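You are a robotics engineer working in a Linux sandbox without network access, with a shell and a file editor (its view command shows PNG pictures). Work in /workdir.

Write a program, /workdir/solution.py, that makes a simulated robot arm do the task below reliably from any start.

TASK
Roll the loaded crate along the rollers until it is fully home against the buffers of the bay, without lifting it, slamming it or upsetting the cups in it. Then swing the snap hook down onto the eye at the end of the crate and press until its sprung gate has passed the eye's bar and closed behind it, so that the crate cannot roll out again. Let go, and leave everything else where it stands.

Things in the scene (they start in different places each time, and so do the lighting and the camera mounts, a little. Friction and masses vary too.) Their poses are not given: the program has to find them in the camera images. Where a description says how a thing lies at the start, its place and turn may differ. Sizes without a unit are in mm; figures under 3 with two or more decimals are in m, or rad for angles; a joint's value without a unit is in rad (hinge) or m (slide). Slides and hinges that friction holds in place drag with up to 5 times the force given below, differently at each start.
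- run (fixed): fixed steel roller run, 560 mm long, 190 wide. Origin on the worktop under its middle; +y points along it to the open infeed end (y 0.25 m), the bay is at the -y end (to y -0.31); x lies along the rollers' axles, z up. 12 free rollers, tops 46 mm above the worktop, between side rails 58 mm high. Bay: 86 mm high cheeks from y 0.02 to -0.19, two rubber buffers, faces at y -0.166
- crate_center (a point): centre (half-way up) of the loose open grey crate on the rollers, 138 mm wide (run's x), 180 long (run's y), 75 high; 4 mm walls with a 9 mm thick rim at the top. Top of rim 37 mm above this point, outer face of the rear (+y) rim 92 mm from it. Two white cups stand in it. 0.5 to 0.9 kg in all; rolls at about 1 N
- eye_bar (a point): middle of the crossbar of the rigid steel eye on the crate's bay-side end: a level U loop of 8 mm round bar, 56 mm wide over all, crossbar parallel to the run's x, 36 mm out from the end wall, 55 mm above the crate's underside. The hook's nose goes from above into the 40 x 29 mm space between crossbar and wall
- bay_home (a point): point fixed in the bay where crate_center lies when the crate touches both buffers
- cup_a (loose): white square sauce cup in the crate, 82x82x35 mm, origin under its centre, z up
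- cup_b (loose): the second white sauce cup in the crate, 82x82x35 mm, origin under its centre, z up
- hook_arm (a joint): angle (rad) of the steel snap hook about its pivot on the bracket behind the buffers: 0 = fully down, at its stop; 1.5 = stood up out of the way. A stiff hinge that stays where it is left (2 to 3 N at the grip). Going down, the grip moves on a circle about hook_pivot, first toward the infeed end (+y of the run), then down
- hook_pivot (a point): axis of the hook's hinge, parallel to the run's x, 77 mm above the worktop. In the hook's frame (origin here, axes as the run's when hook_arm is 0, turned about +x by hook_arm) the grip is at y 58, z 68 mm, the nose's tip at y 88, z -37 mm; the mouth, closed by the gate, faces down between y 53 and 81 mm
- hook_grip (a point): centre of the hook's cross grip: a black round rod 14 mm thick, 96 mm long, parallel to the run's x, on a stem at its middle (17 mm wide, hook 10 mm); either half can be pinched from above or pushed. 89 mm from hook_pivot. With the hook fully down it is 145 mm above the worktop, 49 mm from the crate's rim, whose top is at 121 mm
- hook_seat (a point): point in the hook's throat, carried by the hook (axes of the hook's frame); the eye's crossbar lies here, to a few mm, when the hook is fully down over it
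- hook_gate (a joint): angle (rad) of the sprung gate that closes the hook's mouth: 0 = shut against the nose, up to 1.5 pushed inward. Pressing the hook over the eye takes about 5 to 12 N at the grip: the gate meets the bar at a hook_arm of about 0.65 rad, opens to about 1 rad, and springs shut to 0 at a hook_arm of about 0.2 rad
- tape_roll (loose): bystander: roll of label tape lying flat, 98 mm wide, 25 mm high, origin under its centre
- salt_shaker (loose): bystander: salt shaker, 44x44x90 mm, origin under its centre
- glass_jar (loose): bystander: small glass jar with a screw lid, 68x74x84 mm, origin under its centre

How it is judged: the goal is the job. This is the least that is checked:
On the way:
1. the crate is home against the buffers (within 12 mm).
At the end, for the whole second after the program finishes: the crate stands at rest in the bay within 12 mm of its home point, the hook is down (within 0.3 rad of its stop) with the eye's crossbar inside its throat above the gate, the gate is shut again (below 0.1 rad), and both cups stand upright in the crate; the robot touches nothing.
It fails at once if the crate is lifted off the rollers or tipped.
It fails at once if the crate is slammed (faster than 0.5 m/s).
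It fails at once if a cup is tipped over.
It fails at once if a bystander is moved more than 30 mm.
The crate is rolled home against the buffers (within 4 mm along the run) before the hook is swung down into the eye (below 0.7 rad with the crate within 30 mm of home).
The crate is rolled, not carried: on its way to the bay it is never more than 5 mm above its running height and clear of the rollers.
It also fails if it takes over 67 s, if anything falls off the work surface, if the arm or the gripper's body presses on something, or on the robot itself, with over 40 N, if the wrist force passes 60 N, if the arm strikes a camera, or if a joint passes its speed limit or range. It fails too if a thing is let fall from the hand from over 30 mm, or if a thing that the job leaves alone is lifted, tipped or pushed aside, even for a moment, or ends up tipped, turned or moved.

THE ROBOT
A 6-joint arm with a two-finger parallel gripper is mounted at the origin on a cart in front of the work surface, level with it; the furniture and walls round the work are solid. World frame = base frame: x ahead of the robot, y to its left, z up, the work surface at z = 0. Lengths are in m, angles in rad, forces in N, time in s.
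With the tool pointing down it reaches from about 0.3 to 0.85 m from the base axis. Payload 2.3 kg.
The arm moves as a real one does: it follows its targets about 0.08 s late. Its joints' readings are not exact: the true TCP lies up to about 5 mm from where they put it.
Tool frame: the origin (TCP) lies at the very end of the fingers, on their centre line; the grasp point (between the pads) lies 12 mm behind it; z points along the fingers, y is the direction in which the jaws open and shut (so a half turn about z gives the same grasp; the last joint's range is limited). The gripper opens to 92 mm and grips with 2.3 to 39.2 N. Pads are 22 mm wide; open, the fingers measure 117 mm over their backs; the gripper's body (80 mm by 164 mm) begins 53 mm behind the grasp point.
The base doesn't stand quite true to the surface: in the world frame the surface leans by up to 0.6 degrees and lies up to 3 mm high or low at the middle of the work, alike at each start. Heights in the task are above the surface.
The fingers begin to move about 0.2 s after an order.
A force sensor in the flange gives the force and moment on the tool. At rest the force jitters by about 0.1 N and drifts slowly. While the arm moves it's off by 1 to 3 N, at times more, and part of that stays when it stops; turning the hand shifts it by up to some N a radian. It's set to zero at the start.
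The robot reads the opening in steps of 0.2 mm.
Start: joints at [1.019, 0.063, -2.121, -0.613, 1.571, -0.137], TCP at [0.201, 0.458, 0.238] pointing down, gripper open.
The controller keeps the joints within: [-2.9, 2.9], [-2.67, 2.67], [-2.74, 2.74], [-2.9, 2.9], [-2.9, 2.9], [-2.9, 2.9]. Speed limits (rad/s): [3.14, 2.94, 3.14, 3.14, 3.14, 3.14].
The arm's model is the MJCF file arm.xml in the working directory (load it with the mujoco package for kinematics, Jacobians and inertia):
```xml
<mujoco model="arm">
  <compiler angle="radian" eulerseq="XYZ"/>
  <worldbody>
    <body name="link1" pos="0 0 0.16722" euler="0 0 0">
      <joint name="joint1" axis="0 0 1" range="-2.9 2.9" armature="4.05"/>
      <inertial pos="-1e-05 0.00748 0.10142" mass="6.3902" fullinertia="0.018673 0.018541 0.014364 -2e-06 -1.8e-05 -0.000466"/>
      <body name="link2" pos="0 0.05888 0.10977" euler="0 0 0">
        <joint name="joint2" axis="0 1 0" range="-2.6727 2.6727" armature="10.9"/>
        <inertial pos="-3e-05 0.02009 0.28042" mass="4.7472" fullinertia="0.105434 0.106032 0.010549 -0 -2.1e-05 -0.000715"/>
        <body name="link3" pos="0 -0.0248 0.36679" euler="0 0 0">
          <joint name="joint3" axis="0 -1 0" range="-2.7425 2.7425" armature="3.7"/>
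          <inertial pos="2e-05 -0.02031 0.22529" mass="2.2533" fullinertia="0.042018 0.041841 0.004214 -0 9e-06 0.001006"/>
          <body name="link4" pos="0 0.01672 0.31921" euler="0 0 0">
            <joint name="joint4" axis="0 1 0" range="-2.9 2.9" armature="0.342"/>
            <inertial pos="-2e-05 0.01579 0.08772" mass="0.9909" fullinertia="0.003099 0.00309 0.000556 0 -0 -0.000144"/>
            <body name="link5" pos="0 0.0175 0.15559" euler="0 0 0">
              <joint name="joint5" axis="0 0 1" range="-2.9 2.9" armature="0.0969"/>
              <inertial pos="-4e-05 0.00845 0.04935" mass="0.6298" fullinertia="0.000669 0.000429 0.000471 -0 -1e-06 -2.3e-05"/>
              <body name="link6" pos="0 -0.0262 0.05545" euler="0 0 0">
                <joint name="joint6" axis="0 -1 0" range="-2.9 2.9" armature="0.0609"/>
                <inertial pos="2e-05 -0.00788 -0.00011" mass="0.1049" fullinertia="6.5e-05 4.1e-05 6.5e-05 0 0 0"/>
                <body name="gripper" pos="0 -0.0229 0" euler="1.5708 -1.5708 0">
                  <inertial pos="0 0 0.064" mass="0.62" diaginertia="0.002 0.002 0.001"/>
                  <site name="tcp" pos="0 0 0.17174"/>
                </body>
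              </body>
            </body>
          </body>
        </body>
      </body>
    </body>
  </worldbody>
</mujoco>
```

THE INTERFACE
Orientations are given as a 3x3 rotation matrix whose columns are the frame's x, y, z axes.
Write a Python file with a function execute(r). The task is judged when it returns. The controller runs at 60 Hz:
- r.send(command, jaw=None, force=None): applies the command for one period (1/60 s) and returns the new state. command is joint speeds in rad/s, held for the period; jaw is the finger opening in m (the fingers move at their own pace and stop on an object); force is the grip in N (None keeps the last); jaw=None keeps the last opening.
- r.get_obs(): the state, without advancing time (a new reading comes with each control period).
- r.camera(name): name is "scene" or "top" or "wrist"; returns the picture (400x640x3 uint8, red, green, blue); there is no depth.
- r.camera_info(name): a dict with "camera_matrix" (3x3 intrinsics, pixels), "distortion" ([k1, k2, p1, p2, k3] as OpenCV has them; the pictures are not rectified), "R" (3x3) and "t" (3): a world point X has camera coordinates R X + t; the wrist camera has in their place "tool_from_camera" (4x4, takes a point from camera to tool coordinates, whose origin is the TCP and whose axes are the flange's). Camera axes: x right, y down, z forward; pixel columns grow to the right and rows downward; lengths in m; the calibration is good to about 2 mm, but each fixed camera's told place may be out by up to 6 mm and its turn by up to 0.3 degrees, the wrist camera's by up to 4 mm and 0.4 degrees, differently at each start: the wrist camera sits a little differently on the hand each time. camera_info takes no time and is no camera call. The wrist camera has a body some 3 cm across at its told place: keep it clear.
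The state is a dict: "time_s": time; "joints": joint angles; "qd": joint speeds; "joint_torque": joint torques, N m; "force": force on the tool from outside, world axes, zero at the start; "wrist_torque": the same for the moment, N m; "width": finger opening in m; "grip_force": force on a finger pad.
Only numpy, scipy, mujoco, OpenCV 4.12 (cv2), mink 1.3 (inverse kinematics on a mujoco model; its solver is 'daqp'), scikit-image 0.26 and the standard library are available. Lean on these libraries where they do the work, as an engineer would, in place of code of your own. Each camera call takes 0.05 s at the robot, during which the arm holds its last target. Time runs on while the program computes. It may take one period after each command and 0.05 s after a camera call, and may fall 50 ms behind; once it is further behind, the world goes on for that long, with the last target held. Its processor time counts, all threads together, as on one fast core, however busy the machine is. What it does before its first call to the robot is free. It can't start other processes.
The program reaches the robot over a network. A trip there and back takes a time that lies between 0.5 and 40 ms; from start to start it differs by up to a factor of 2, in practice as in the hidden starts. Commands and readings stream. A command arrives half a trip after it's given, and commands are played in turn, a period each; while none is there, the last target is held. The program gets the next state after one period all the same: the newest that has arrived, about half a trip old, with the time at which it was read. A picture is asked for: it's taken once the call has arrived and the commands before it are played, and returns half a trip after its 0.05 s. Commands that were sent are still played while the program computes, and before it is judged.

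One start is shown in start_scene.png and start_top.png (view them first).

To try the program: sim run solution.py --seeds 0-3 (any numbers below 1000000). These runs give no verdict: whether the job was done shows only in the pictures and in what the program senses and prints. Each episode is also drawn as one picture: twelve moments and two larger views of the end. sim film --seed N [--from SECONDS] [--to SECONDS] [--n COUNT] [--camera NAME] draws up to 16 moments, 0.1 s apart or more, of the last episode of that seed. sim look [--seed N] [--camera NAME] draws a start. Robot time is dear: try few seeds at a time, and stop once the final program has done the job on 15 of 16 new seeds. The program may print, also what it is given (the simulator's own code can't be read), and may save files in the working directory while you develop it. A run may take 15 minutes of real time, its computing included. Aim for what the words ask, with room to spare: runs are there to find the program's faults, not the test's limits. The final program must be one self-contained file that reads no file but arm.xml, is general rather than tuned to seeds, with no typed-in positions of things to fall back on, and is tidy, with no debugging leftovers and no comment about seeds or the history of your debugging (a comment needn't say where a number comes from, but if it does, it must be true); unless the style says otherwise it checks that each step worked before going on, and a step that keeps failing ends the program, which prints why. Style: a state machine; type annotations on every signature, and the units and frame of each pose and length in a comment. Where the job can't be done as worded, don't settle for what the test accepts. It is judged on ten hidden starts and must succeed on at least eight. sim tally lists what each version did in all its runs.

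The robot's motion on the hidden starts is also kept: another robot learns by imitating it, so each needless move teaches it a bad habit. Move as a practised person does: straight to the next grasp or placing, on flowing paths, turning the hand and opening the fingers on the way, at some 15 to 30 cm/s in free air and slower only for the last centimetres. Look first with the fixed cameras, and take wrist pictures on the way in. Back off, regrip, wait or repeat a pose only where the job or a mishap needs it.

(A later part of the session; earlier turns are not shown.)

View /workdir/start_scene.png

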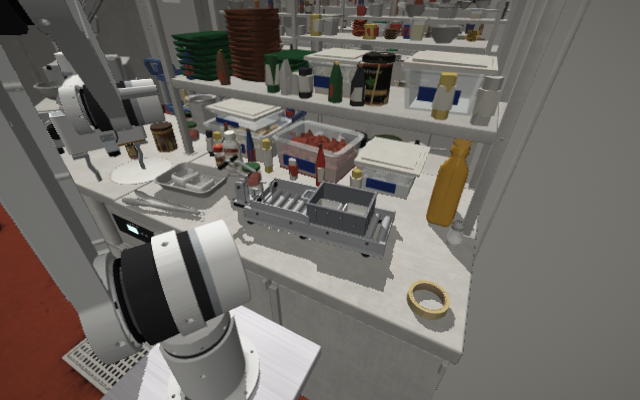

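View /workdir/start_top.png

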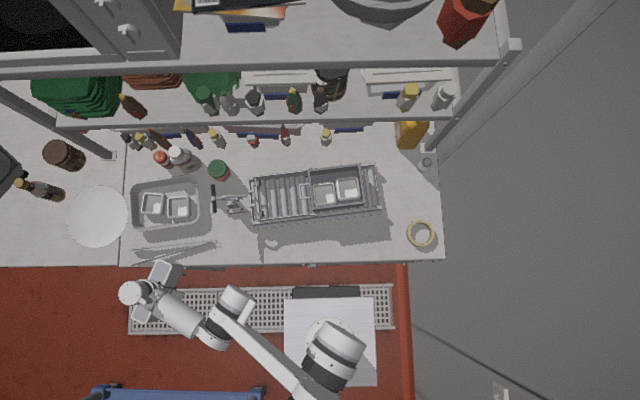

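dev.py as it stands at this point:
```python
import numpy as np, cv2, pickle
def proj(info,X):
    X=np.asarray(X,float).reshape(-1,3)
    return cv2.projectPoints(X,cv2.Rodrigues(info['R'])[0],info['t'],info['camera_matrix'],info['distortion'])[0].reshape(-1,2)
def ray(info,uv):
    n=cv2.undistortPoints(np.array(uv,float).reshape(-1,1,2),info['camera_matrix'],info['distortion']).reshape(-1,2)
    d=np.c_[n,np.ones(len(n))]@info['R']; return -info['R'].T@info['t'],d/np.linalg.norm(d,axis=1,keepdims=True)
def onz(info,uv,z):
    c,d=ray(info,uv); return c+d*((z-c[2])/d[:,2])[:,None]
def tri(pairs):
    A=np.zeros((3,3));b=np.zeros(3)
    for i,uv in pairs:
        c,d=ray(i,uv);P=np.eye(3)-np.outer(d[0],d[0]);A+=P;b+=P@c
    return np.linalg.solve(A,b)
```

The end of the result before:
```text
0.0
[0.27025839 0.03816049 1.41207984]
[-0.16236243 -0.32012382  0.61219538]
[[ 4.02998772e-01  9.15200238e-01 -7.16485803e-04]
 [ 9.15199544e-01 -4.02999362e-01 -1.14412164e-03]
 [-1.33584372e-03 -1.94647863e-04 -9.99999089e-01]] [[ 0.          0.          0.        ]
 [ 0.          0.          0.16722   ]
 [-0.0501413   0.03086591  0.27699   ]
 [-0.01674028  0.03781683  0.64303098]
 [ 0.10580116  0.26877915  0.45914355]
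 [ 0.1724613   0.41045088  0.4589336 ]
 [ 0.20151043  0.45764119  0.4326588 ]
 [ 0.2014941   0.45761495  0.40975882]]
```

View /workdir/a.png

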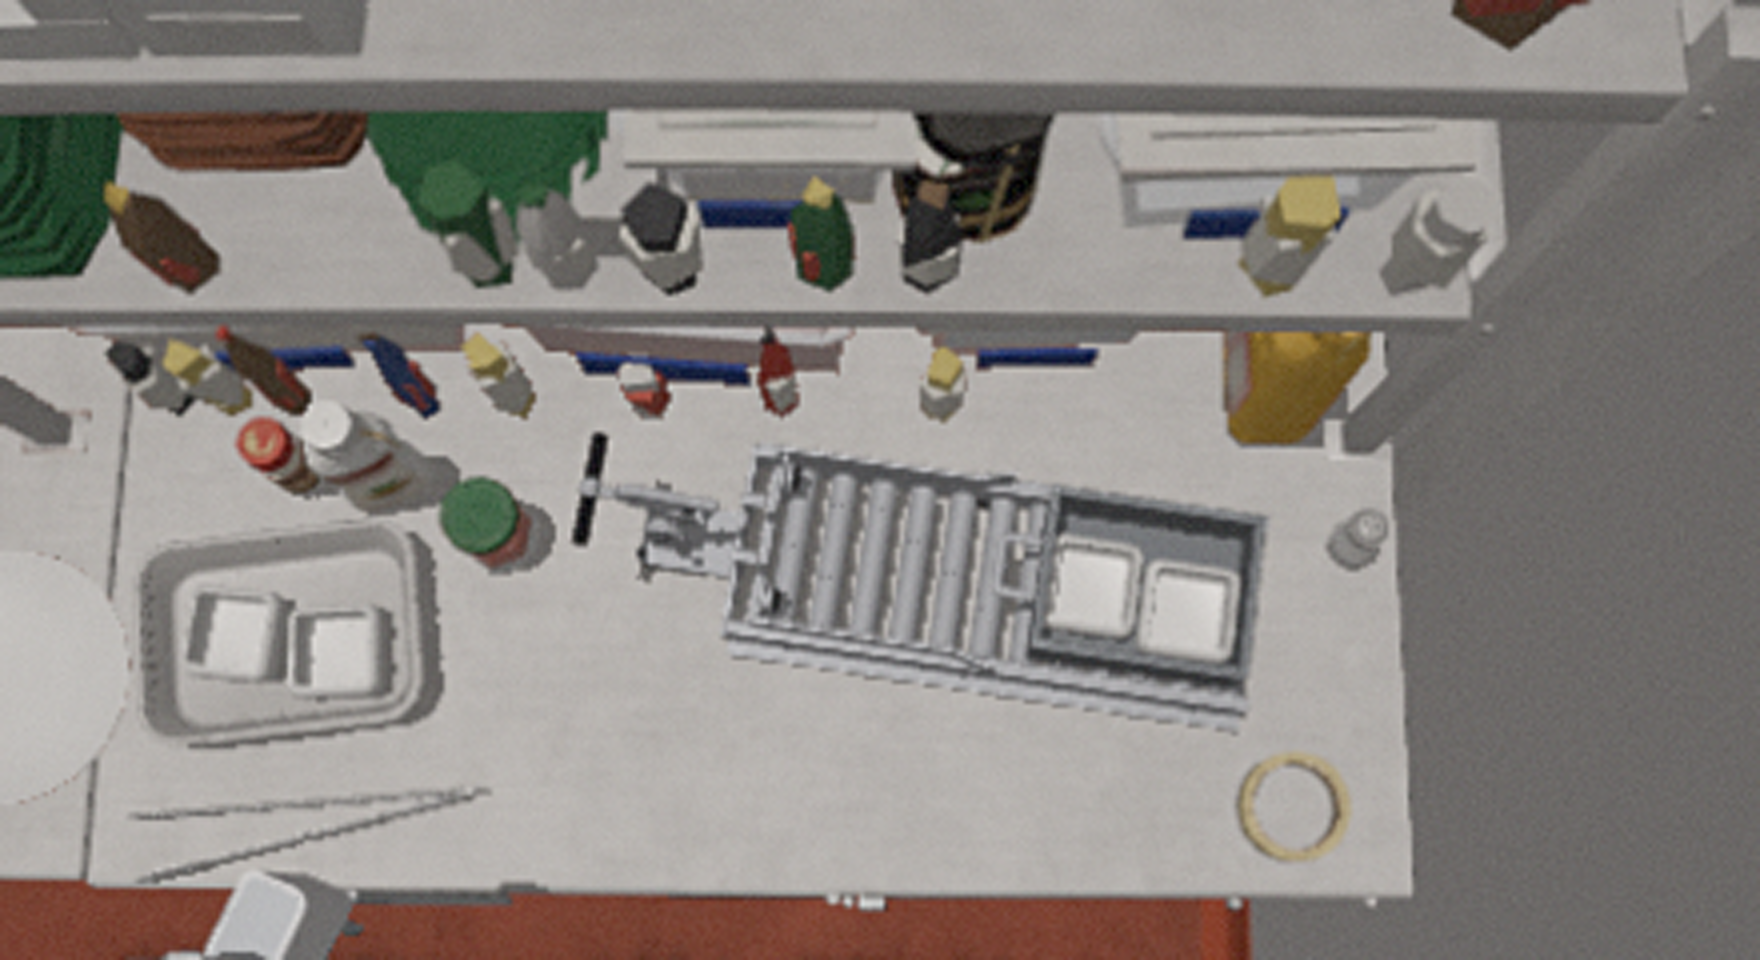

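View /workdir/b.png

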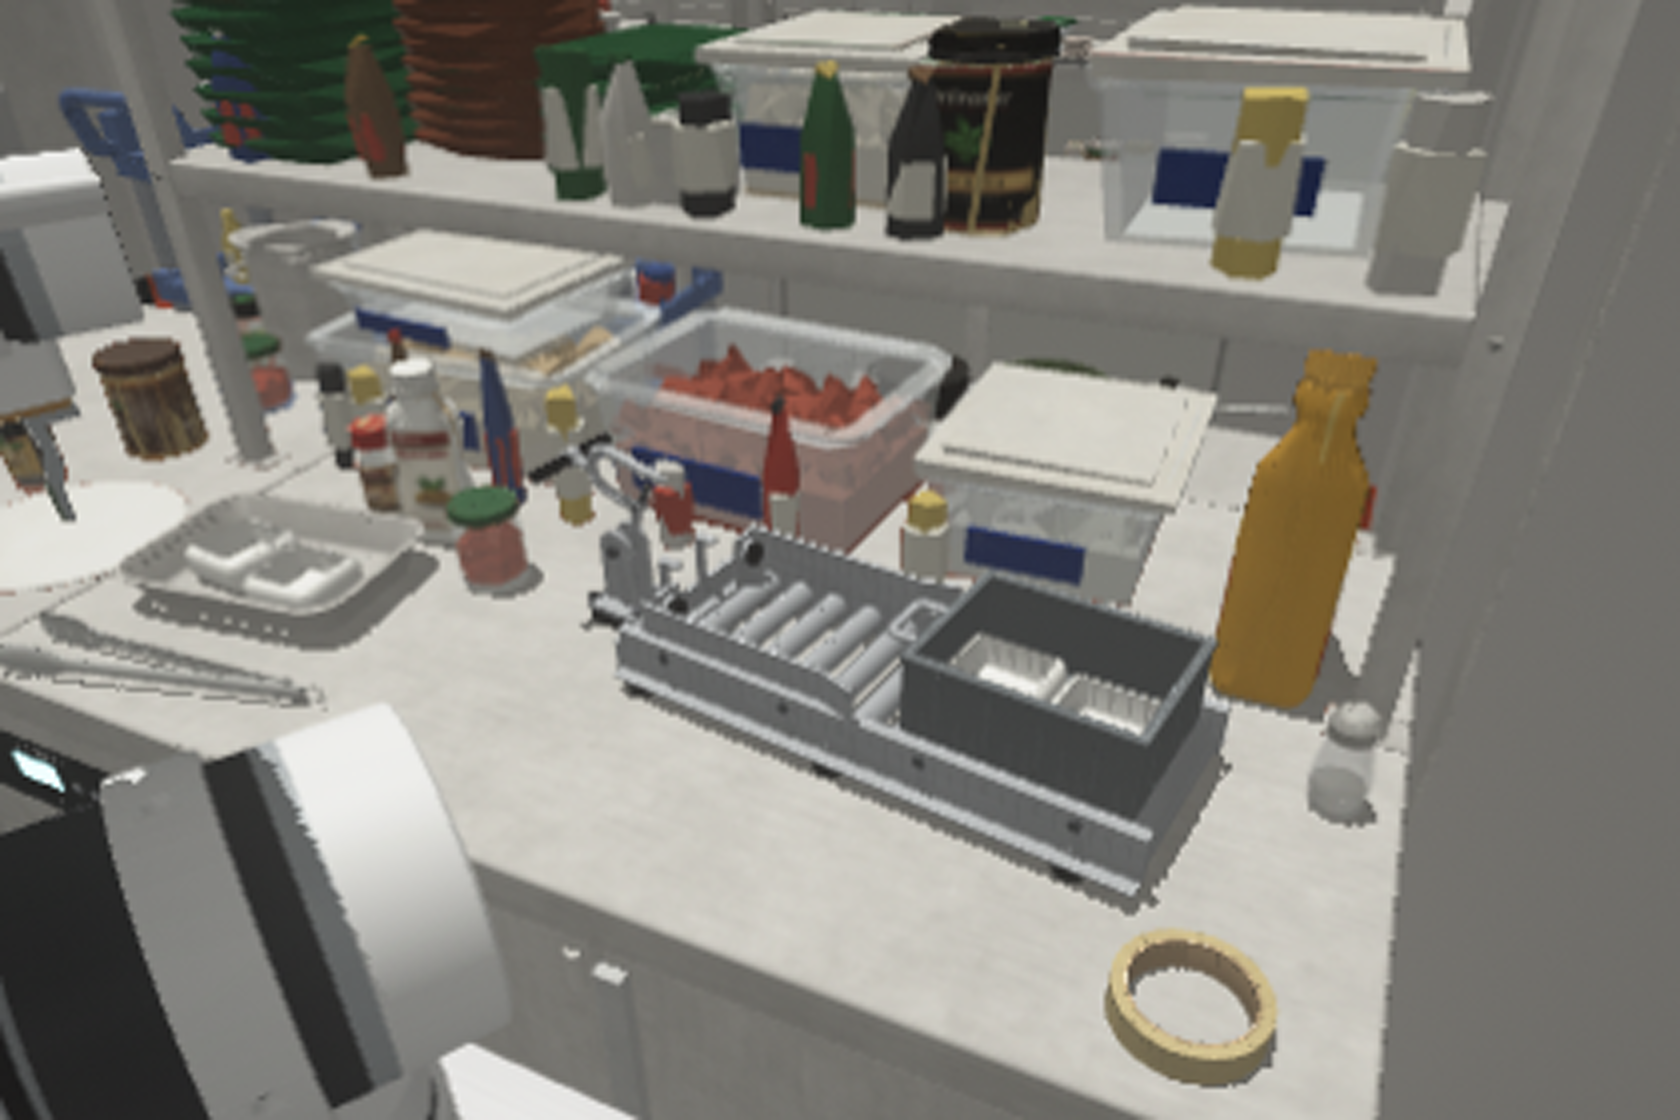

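```bash
cd /workdir; python -c "
from dev import *
np.set_printoptions(precision=3,suppress=True)
d=pickle.load(open('data/s0.pkl','rb'));T=d['top_info'];S=d['scene_info']
a=lambda x,y:((x+.5)/4-.5+100,(y+.5)/4-.5+40); b=lambda x,y:((x+.5)/4-.5+120,(y+.5)/4-.5+40)
for n,p,q in [('rodfar',(600,435),(608,438)),('rodnear',(580,543),(532,476)),('shelfcorner',(1468,315),(1475,318)),('white bottle',(328,425),(412,368)),('red bottle',(770,335),(779,400)),('rim rear far',(1266,517),(1215,640)),('rim rear near',(1250,688),(1146,742)),('rim front far',(1055,487),(985,575)),('rim front near',(1030,655),(902,655)),('yellow base',(1238,442),(1215,690)),('yellow base2',(1310,442),(1297,708)),('salt',(1370,525),(1358,712)),('jar',(478,515),(482,505)),('post',(1350,450),(1360,730))]:
  print(n,tri([(T,a(*p)),(S,b(*q))]))
"
```

```text
rodfar [0.654 0.28  0.148]
rodnear [0.56  0.294 0.151]
shelfcorner [ 0.691 -0.384  0.333]
white bottle [0.65  0.497 0.185]
red bottle [0.73  0.138 0.178]
rim rear far [ 0.593 -0.28   0.115]
rim rear near [ 0.446 -0.259  0.125]
rim front far [ 0.619 -0.1    0.112]
rim front near [ 0.475 -0.08   0.122]
yellow base [ 0.693 -0.284  0.   ]
yellow base2 [ 0.692 -0.349  0.003]
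salt [ 0.596 -0.381  0.079]
jar [0.602 0.398 0.079]
post [ 0.688 -0.393 -0.003]
```

```bash
cd /workdir; cat > rig.py <<'E'
import numpy as np, mujoco, mink, pickle
from scipy.spatial.transform import Rotation as Rot, Slerp
DT=1/60
class Arm:
    def __init__(s,r):
        s.m=mujoco.MjModel.from_xml_path('arm.xml'); s.d=mujoco.MjData(s.m)
        s.c=mink.Configuration(s.m); s.task=mink.FrameTask('tcp','site',1.0,0.3)
        s.r=r; s.o=r.get_obs(); s.c.update(s.o['joints']); s.p,s.R=s.fk(s.o['joints']); s.log=[]; s.pics=[]; s.jaw=None
    def fk(s,q):
        s.d.qpos[:]=q; mujoco.mj_kinematics(s.m,s.d); return s.d.site_xpos[0].copy(), s.d.site_xmat[0].reshape(3,3).copy()
    def step(s,p,R):
        s.task.set_target(mink.SE3.from_rotation_and_translation(mink.SO3.from_matrix(R),p))
        v=mink.solve_ik(s.c,[s.task],DT,'daqp',damping=1e-6); v=v/max(1,np.abs(v).max()/2)
        s.c.integrate_inplace(v,DT); s.p,s.R=p,R
        s.o=s.r.send(v,jaw=s.jaw); s.log.append(dict(s.o,cmd=p.copy(),qc=s.c.q.copy(),tcp=s.fk(s.o['joints'])[0]))
    def move(s,p,R,T):
        p0=s.p; sl=Slerp([0,1],Rot.from_matrix([s.R,R])); n=int(T*60); p=np.array(p,float)
        for i in range(1,n+1):
            u=i/n; u=u**3*(10-15*u+6*u*u); s.step(p0+(p-p0)*u,sl(u).as_matrix())
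    def wait(s,T):
        for i in range(int(T*60)): s.step(s.p,s.R)
    def pic(s,*cams):
        for c in cams:
            o0=s.r.get_obs(); im=s.r.camera(c); o1=s.r.get_obs(); info=dict(s.r.camera_info(c))
            if c=='wrist':
                p,R=s.fk(o1['joints']); T=np.eye(4); T[:3,:3]=R; T[:3,3]=p; T=np.linalg.inv(T@info['tool_from_camera']); info['R']=T[:3,:3].copy(); info['t']=T[:3,3].copy()
            s.pics.append(dict(cam=c,im=im,info=info,o0=o0,o1=o1,k=len(s.log)))
    def save(s,f): pickle.dump(dict(log=s.log,pics=s.pics),open(f,'wb'))
def hand(Rrun,pitch,lean):
    return Rrun@Rot.from_euler('yx',[lean,-pitch],degrees=True).as_matrix()@np.array([[0,-1,0],[-1,0,0],[0,0,-1.]])
E
cat > survey.py <<'E'
import sys; sys.path.insert(0,'/workdir')
exec(open('rig.py').read())
def execute(r):
    a=Arm(r); a.pic('top','scene'); a.jaw=0.0
    Rr=Rot.from_euler('z',180-8.5,degrees=True).as_matrix()
    for p,pi,le in [((.50,.25,.24),0,15),((.52,.12,.20),0,15),((.50,-.05,.20),0,15),((.50,-.27,.20),10,15),((.42,.15,.2),20,30)]:
        a.move(p,hand(Rr,pi,le),1.5); a.wait(.3); a.pic('wrist','scene','top'); print(a.o['joints'].round(2),a.o['force'].round(2))
    a.save('data/survey.pkl')
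E
python -c "
exec(open('rig.py').read())
print(hand(Rot.from_euler('z',180,degrees=True).as_matrix(),10,15).round(2))"
```

```text
[[ 0.    0.97  0.26]
 [ 0.98 -0.04  0.17]
 [ 0.17  0.25 -0.95]]
```

```bash
cd /workdir; sim run survey.py --seeds 0; python -c "
from dev import *
d=pickle.load(open('data/survey.pkl','rb'))
w=[p['im'][...,::-1] for p in d['pics'] if p['cam']=='wrist']
for i,x in enumerate(w): cv2.imwrite(f'w{i}.png',cv2.resize(x,None,fx=2.5,fy=2.5,interpolation=cv2.INTER_CUBIC))
s=[p['im'][...,::-1] for p in d['pics'] if p['cam']=='scene']
cv2.imwrite('m.png',np.vstack([np.hstack(w[:3]),np.hstack(w[3:]+[s[4]]),np.hstack([s[1],s[2],s[5]])]))
for p in d['pics'][:5]: print(p['o0']['time_s'],p['o1']['time_s'])
"
```

View /workdir/m.png

```text
seed 0: ran (11.22 s, 0.05 s of it while the program computed)
  peaks (forces smoothed over 0.04 s; joint_speed as a share of its limit): {'wrist_N': 3.99, 'joint_speed': 0.64}
  printed:
    [ 0.39  0.22 -2.15 -1.02  1.44 -1.04] [-1.16  0.59 -0.68]
    [ 0.13  0.28 -2.3  -1.26  1.5  -1.3 ] [-1.63  0.44 -0.29]
    [-0.25  0.21 -2.41 -1.31  1.6  -1.67] [-1.21  0.71 -0.56]
    [-0.73  0.31 -2.14 -1.    1.86 -2.11] [-0.99  0.62  0.43]
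    [ 0.11  0.64 -2.74 -2.42  1.72 -1.16] [-1.32 -0.15  1.09]
seed 0 drawn, picture: /workdir/pics/film_2_0.png
1 run
0.0 0.05
0.05 0.1
1.9 1.95
1.95 2.0
2.0 2.0583
```

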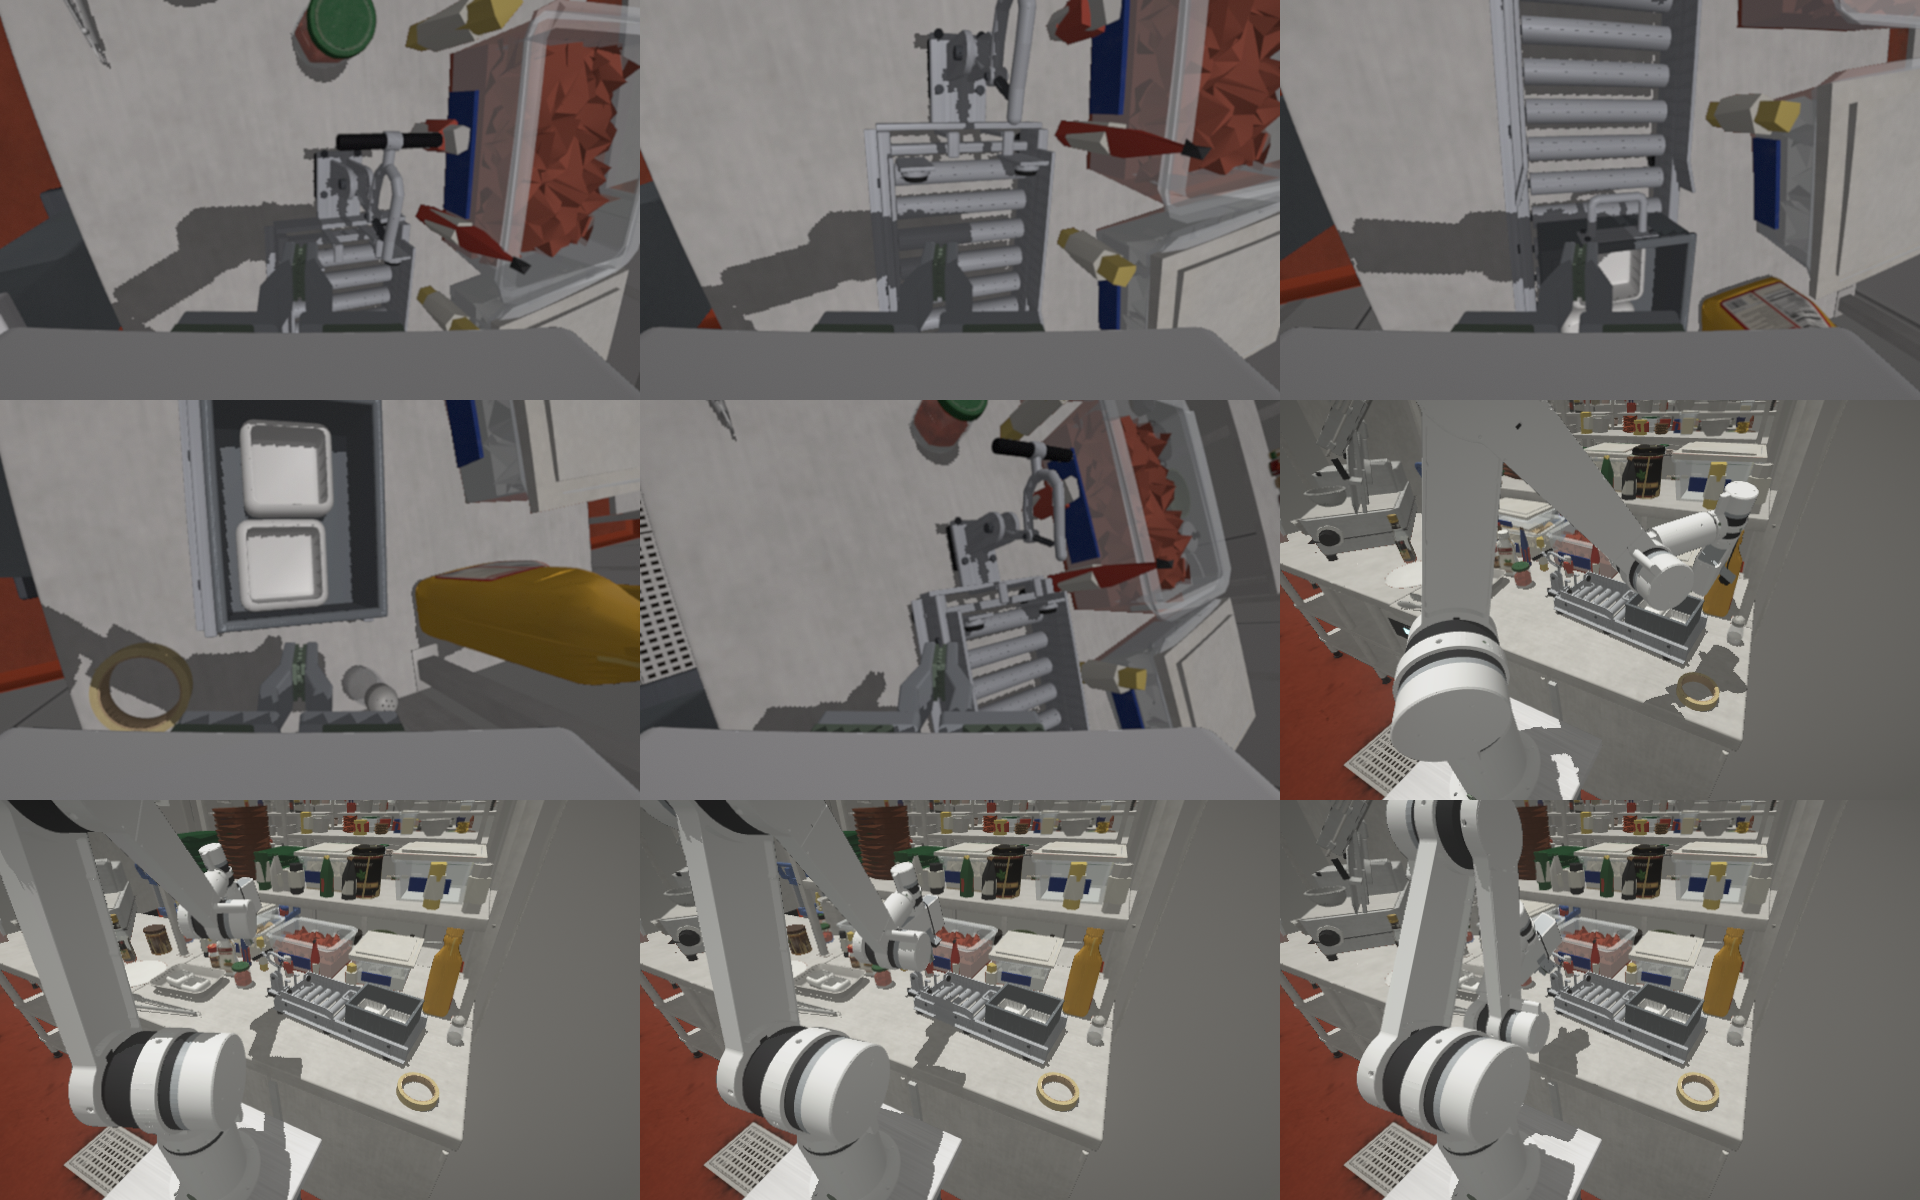

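View /workdir/w0.png

View /workdir/w1.png

View /workdir/w4.png

View /workdir/pics/film_2_0.png

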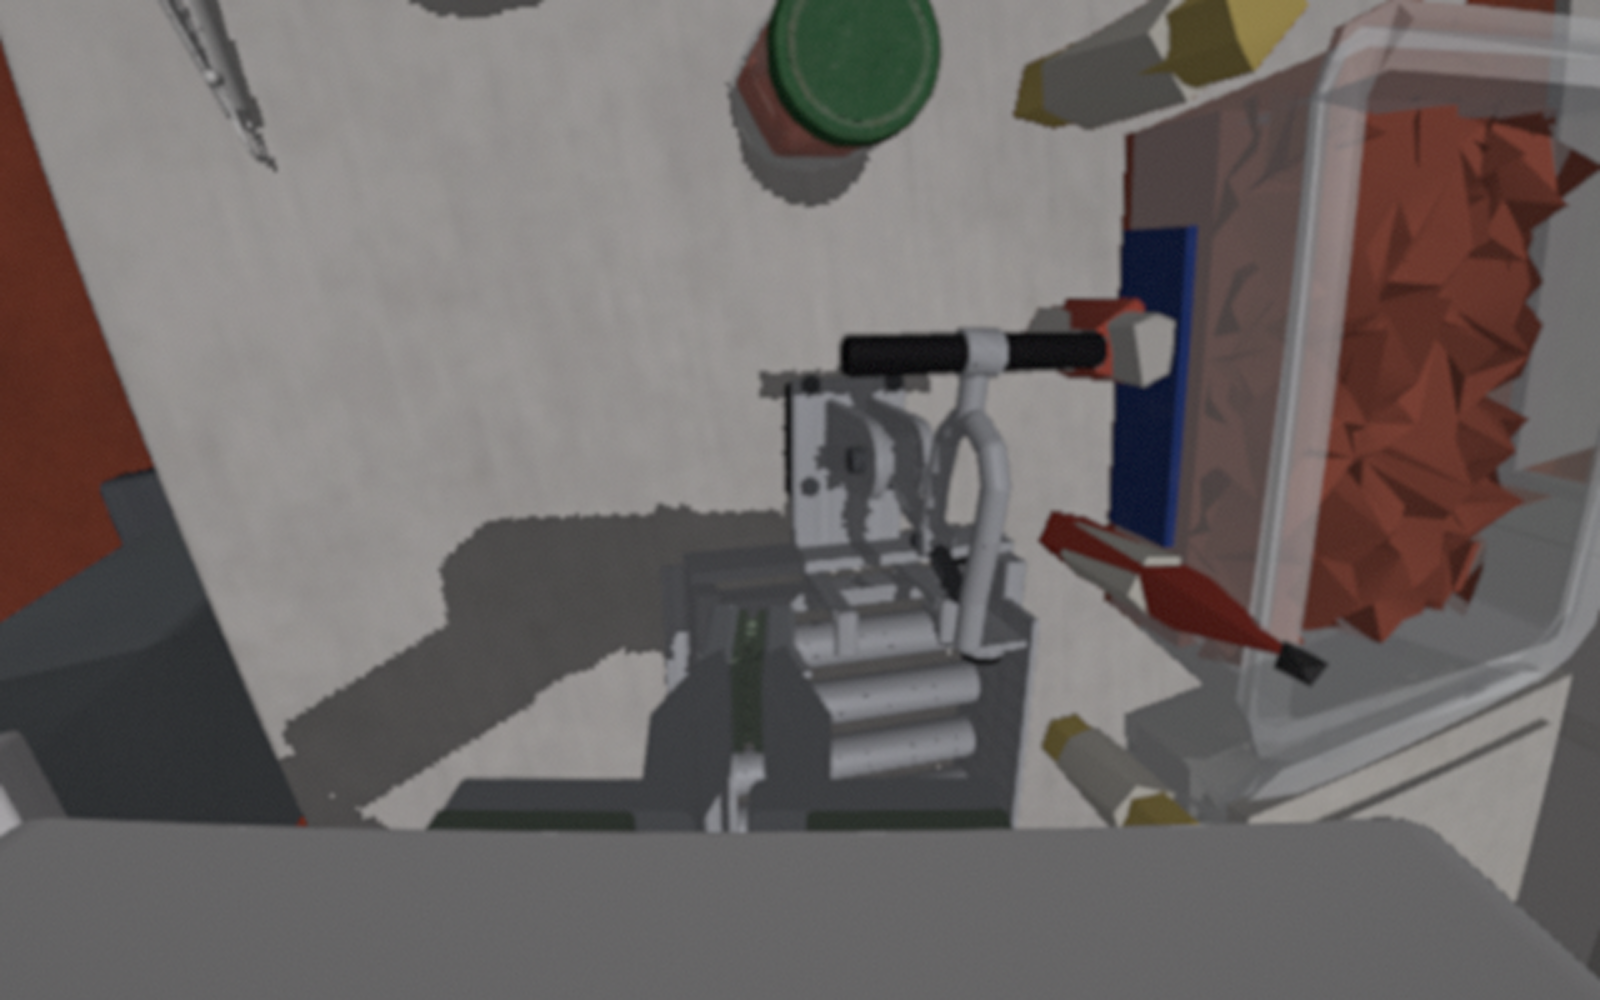

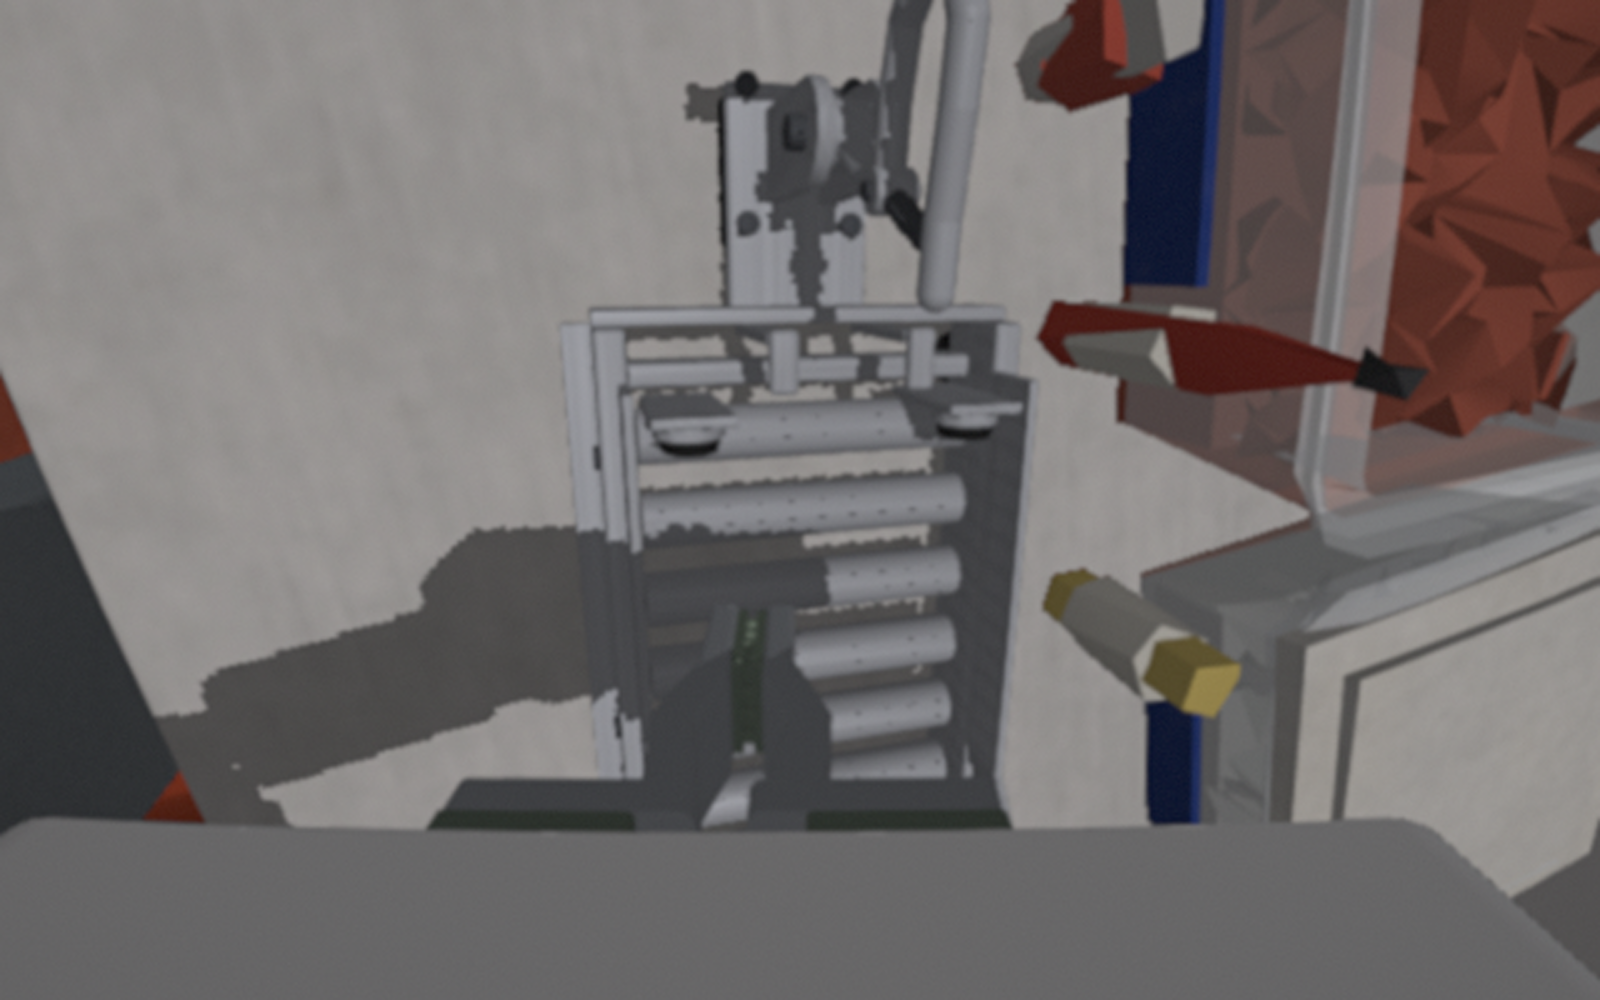

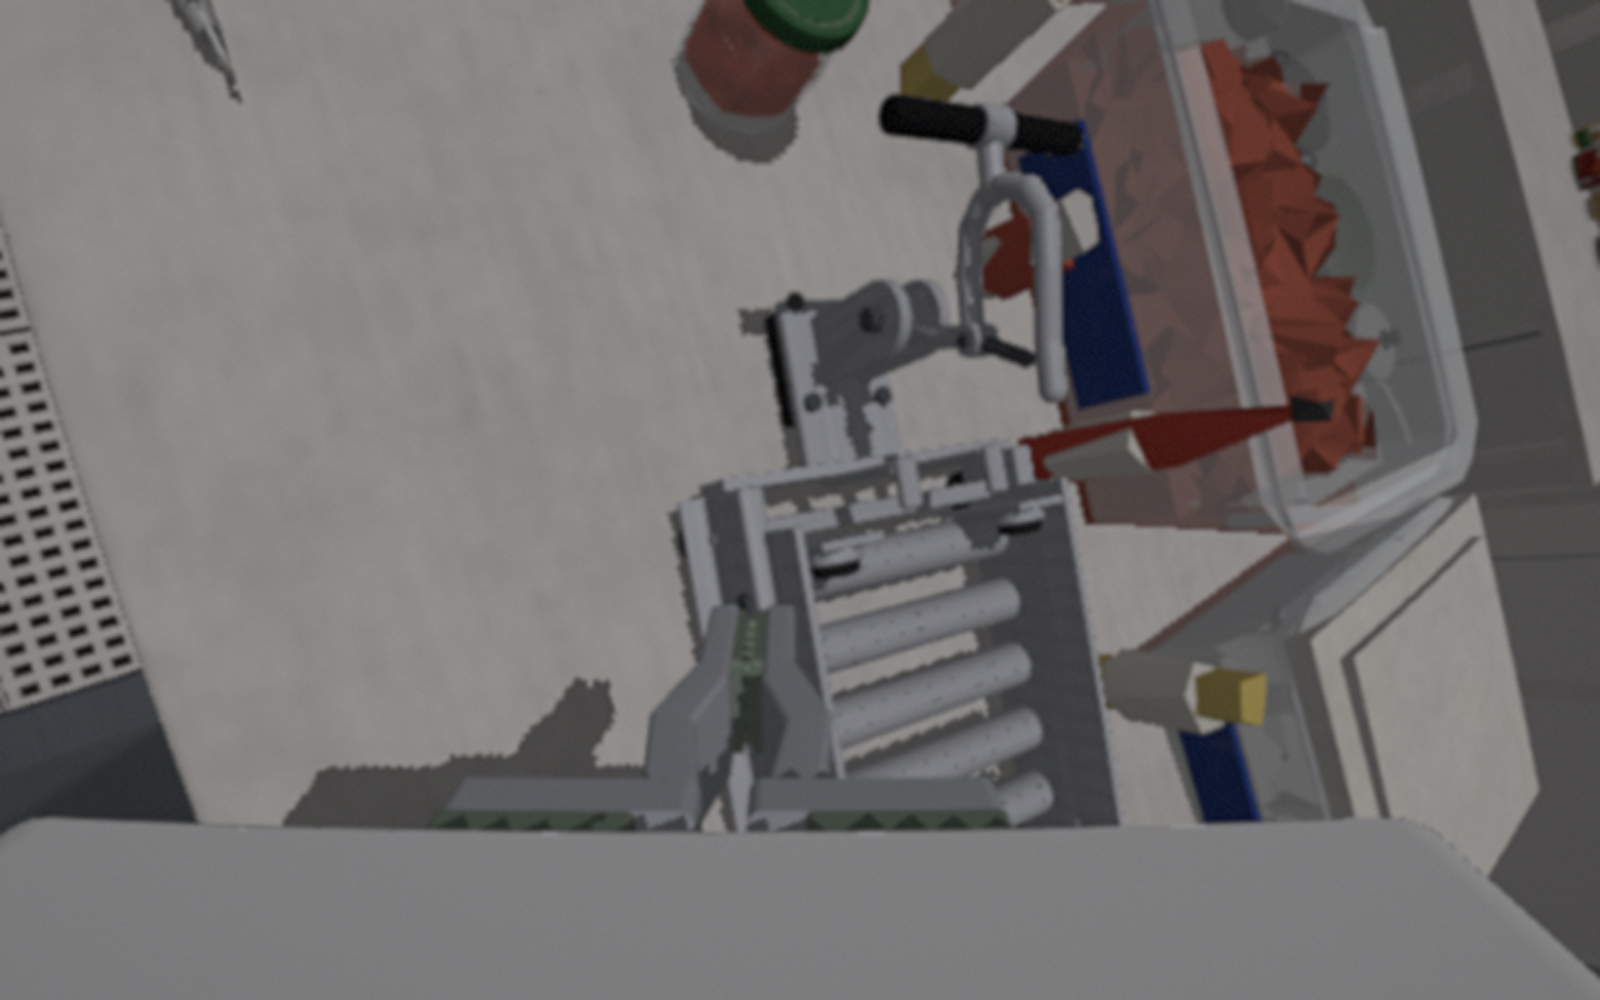

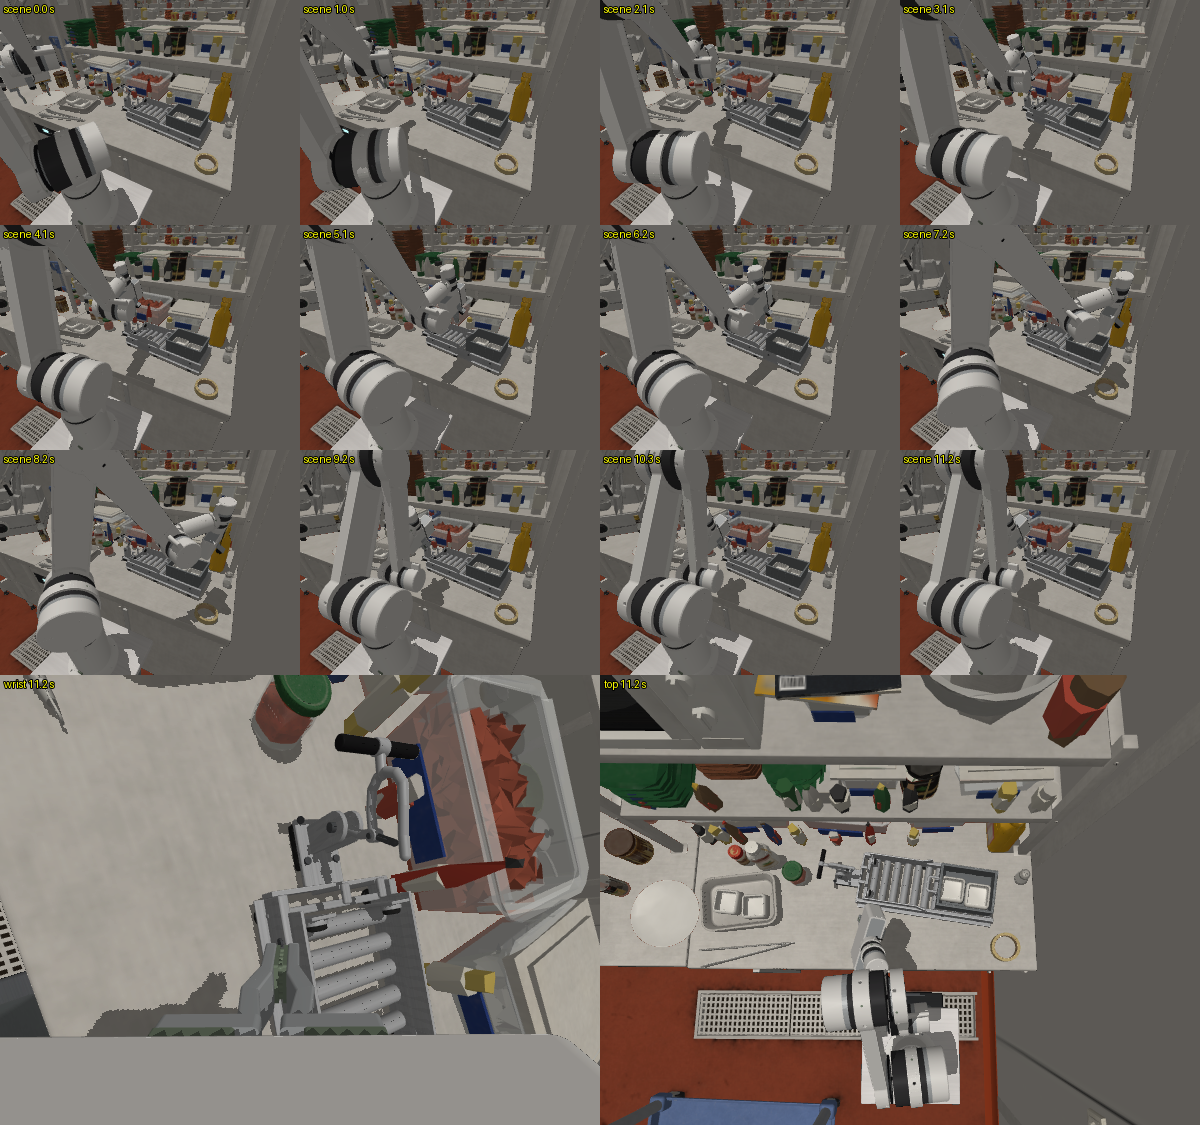

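```bash
cd /workdir; cat > t1.py <<'E'
from dev import *
np.set_printoptions(precision=4,suppress=True)
d=pickle.load(open('data/survey.pkl','rb'));W=[p for p in d['pics'] if p['cam']=='wrist']
f=lambda i,x,y:(W[i]['info'],((x+.5)/2.5-.5,(y+.5)/2.5-.5))
P={}
for n,o in dict(rodnear=[(0,846,357),(4,888,115)],rodfar=[(0,1102,349),(4,1076,138)],hub=[(0,987,351),(4,998,125)],bufn=[(1,688,446),(4,836,570)],buff=[(1,966,430),(4,1021,526)],
 platen=[(1,590,317),(4,722,485)],platef=[(1,1003,311),(4,1025,447)],cheekf=[(1,1034,380),(0,1034,620),(4,1064,482)],cheekn=[(1,629,394),(4,801,531)],bolt=[(0,853,460),(1,791,131),(4,869,319)],nose=[(0,970,650),(1,935,300),(4,1054,393)],
 r2=[(1,962,497),(4,1016,598),(0,977,685)],r3=[(1,958,568),(4,1028,664),(0,972,738)],r4=[(1,953,637),(4,1039,728)],screw=[(0,809,486),(1,747,223),(4,812,402)],screw2=[(1,850,224),(4,882,396)]).items():
  P[n]=tri([f(*x) for x in o])
y=np.radians(180-8.5);R=np.array([[np.cos(y),-np.sin(y),0],[np.sin(y),np.cos(y),0],[0,0,1]])
o=(P['bufn']+P['buff'])/2; o[2]=0; o=o+R[:,1]*.166; print(o)
for n,p in P.items(): print(n,p,(p-o)@R)
print(np.linalg.norm(P['rodnear']-P['rodfar']))
for uv in [(220,630),(385,612),(221,222+400)]: print((onz(W[3]['info'],(uv[0],uv[1]-400),.121)-o)@R)
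# rectified views
rows=[]
for z in (.058,.121):
  xs,ys=np.meshgrid(np.arange(-.38,.32,.0004),np.arange(.12,-.12,-.0004)*-1)
  X=o+np.stack([ys,xs,np.full_like(xs,z)],-1)@R.T
  for i in ((1,2) if z<.1 else (3,)):
    uv=proj(W[i]['info'],X).reshape(*xs.shape,2).astype(np.float32)
    im=cv2.remap(W[i]['im'][...,::-1],uv[...,0],uv[...,1],cv2.INTER_CUBIC); im=cv2.convertScaleAbs(im,alpha=1.4)
    for g in np.arange(-.35,.31,.05): u=int((g+.38)/.0004); cv2.line(im,(u,0),(u,30),(0,0,255)); cv2.putText(im,f'{g:.2f}',(u,45),0,.5,(0,0,255))
    rows.append(im)
cv2.imwrite('m.png',np.vstack(rows))
E
python t1.py
```

View /workdir/m.png

```text
[ 0.5582 -0.0363  0.    ]
rodnear [0.5591 0.293  0.1513] [ 0.0478 -0.3259  0.1513]
rodfar [0.6547 0.2793 0.1528] [-0.0487 -0.3264  0.1528]
hub [0.6089 0.2862 0.1538] [-0.0025 -0.3265  0.1538]
bufn [0.5269 0.136  0.0752] [ 0.0565 -0.1658  0.0752]
buff [0.6386 0.1197 0.0733] [-0.0565 -0.1662  0.0733]
platen [0.5024 0.1853 0.0433] [ 0.088  -0.211   0.0433]
platef [0.663  0.1596 0.0665] [-0.0747 -0.2093  0.0665]
cheekf [0.6625 0.136  0.0857] [-0.0777 -0.1858  0.0857]
cheekn [0.5097 0.1594 0.0871] [ 0.0769 -0.1864  0.0871]
bolt [0.5799 0.2366 0.0798] [ 0.0189 -0.2732  0.0798]
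nose [0.5892 0.181  0.1612] [ 0.0014 -0.2196  0.1612]
r2 [0.6484 0.0785 0.0436] [-0.0722 -0.1268  0.0436]
r3 [0.644  0.0422 0.042 ] [-0.0733 -0.0903  0.042 ]
r4 [0.6399 0.0057 0.041 ] [-0.0746 -0.0536  0.041 ]
screw [0.5717 0.2113 0.0254] [ 0.0232 -0.2469  0.0254]
screw2 [0.6174 0.2049 0.0224] [-0.0229 -0.2473  0.0224]
0.09658071704995026
[[0.0683 0.2365 0.121 ]]
[[-0.0698  0.2343  0.121 ]]
[[0.067  0.2304 0.121 ]]
```

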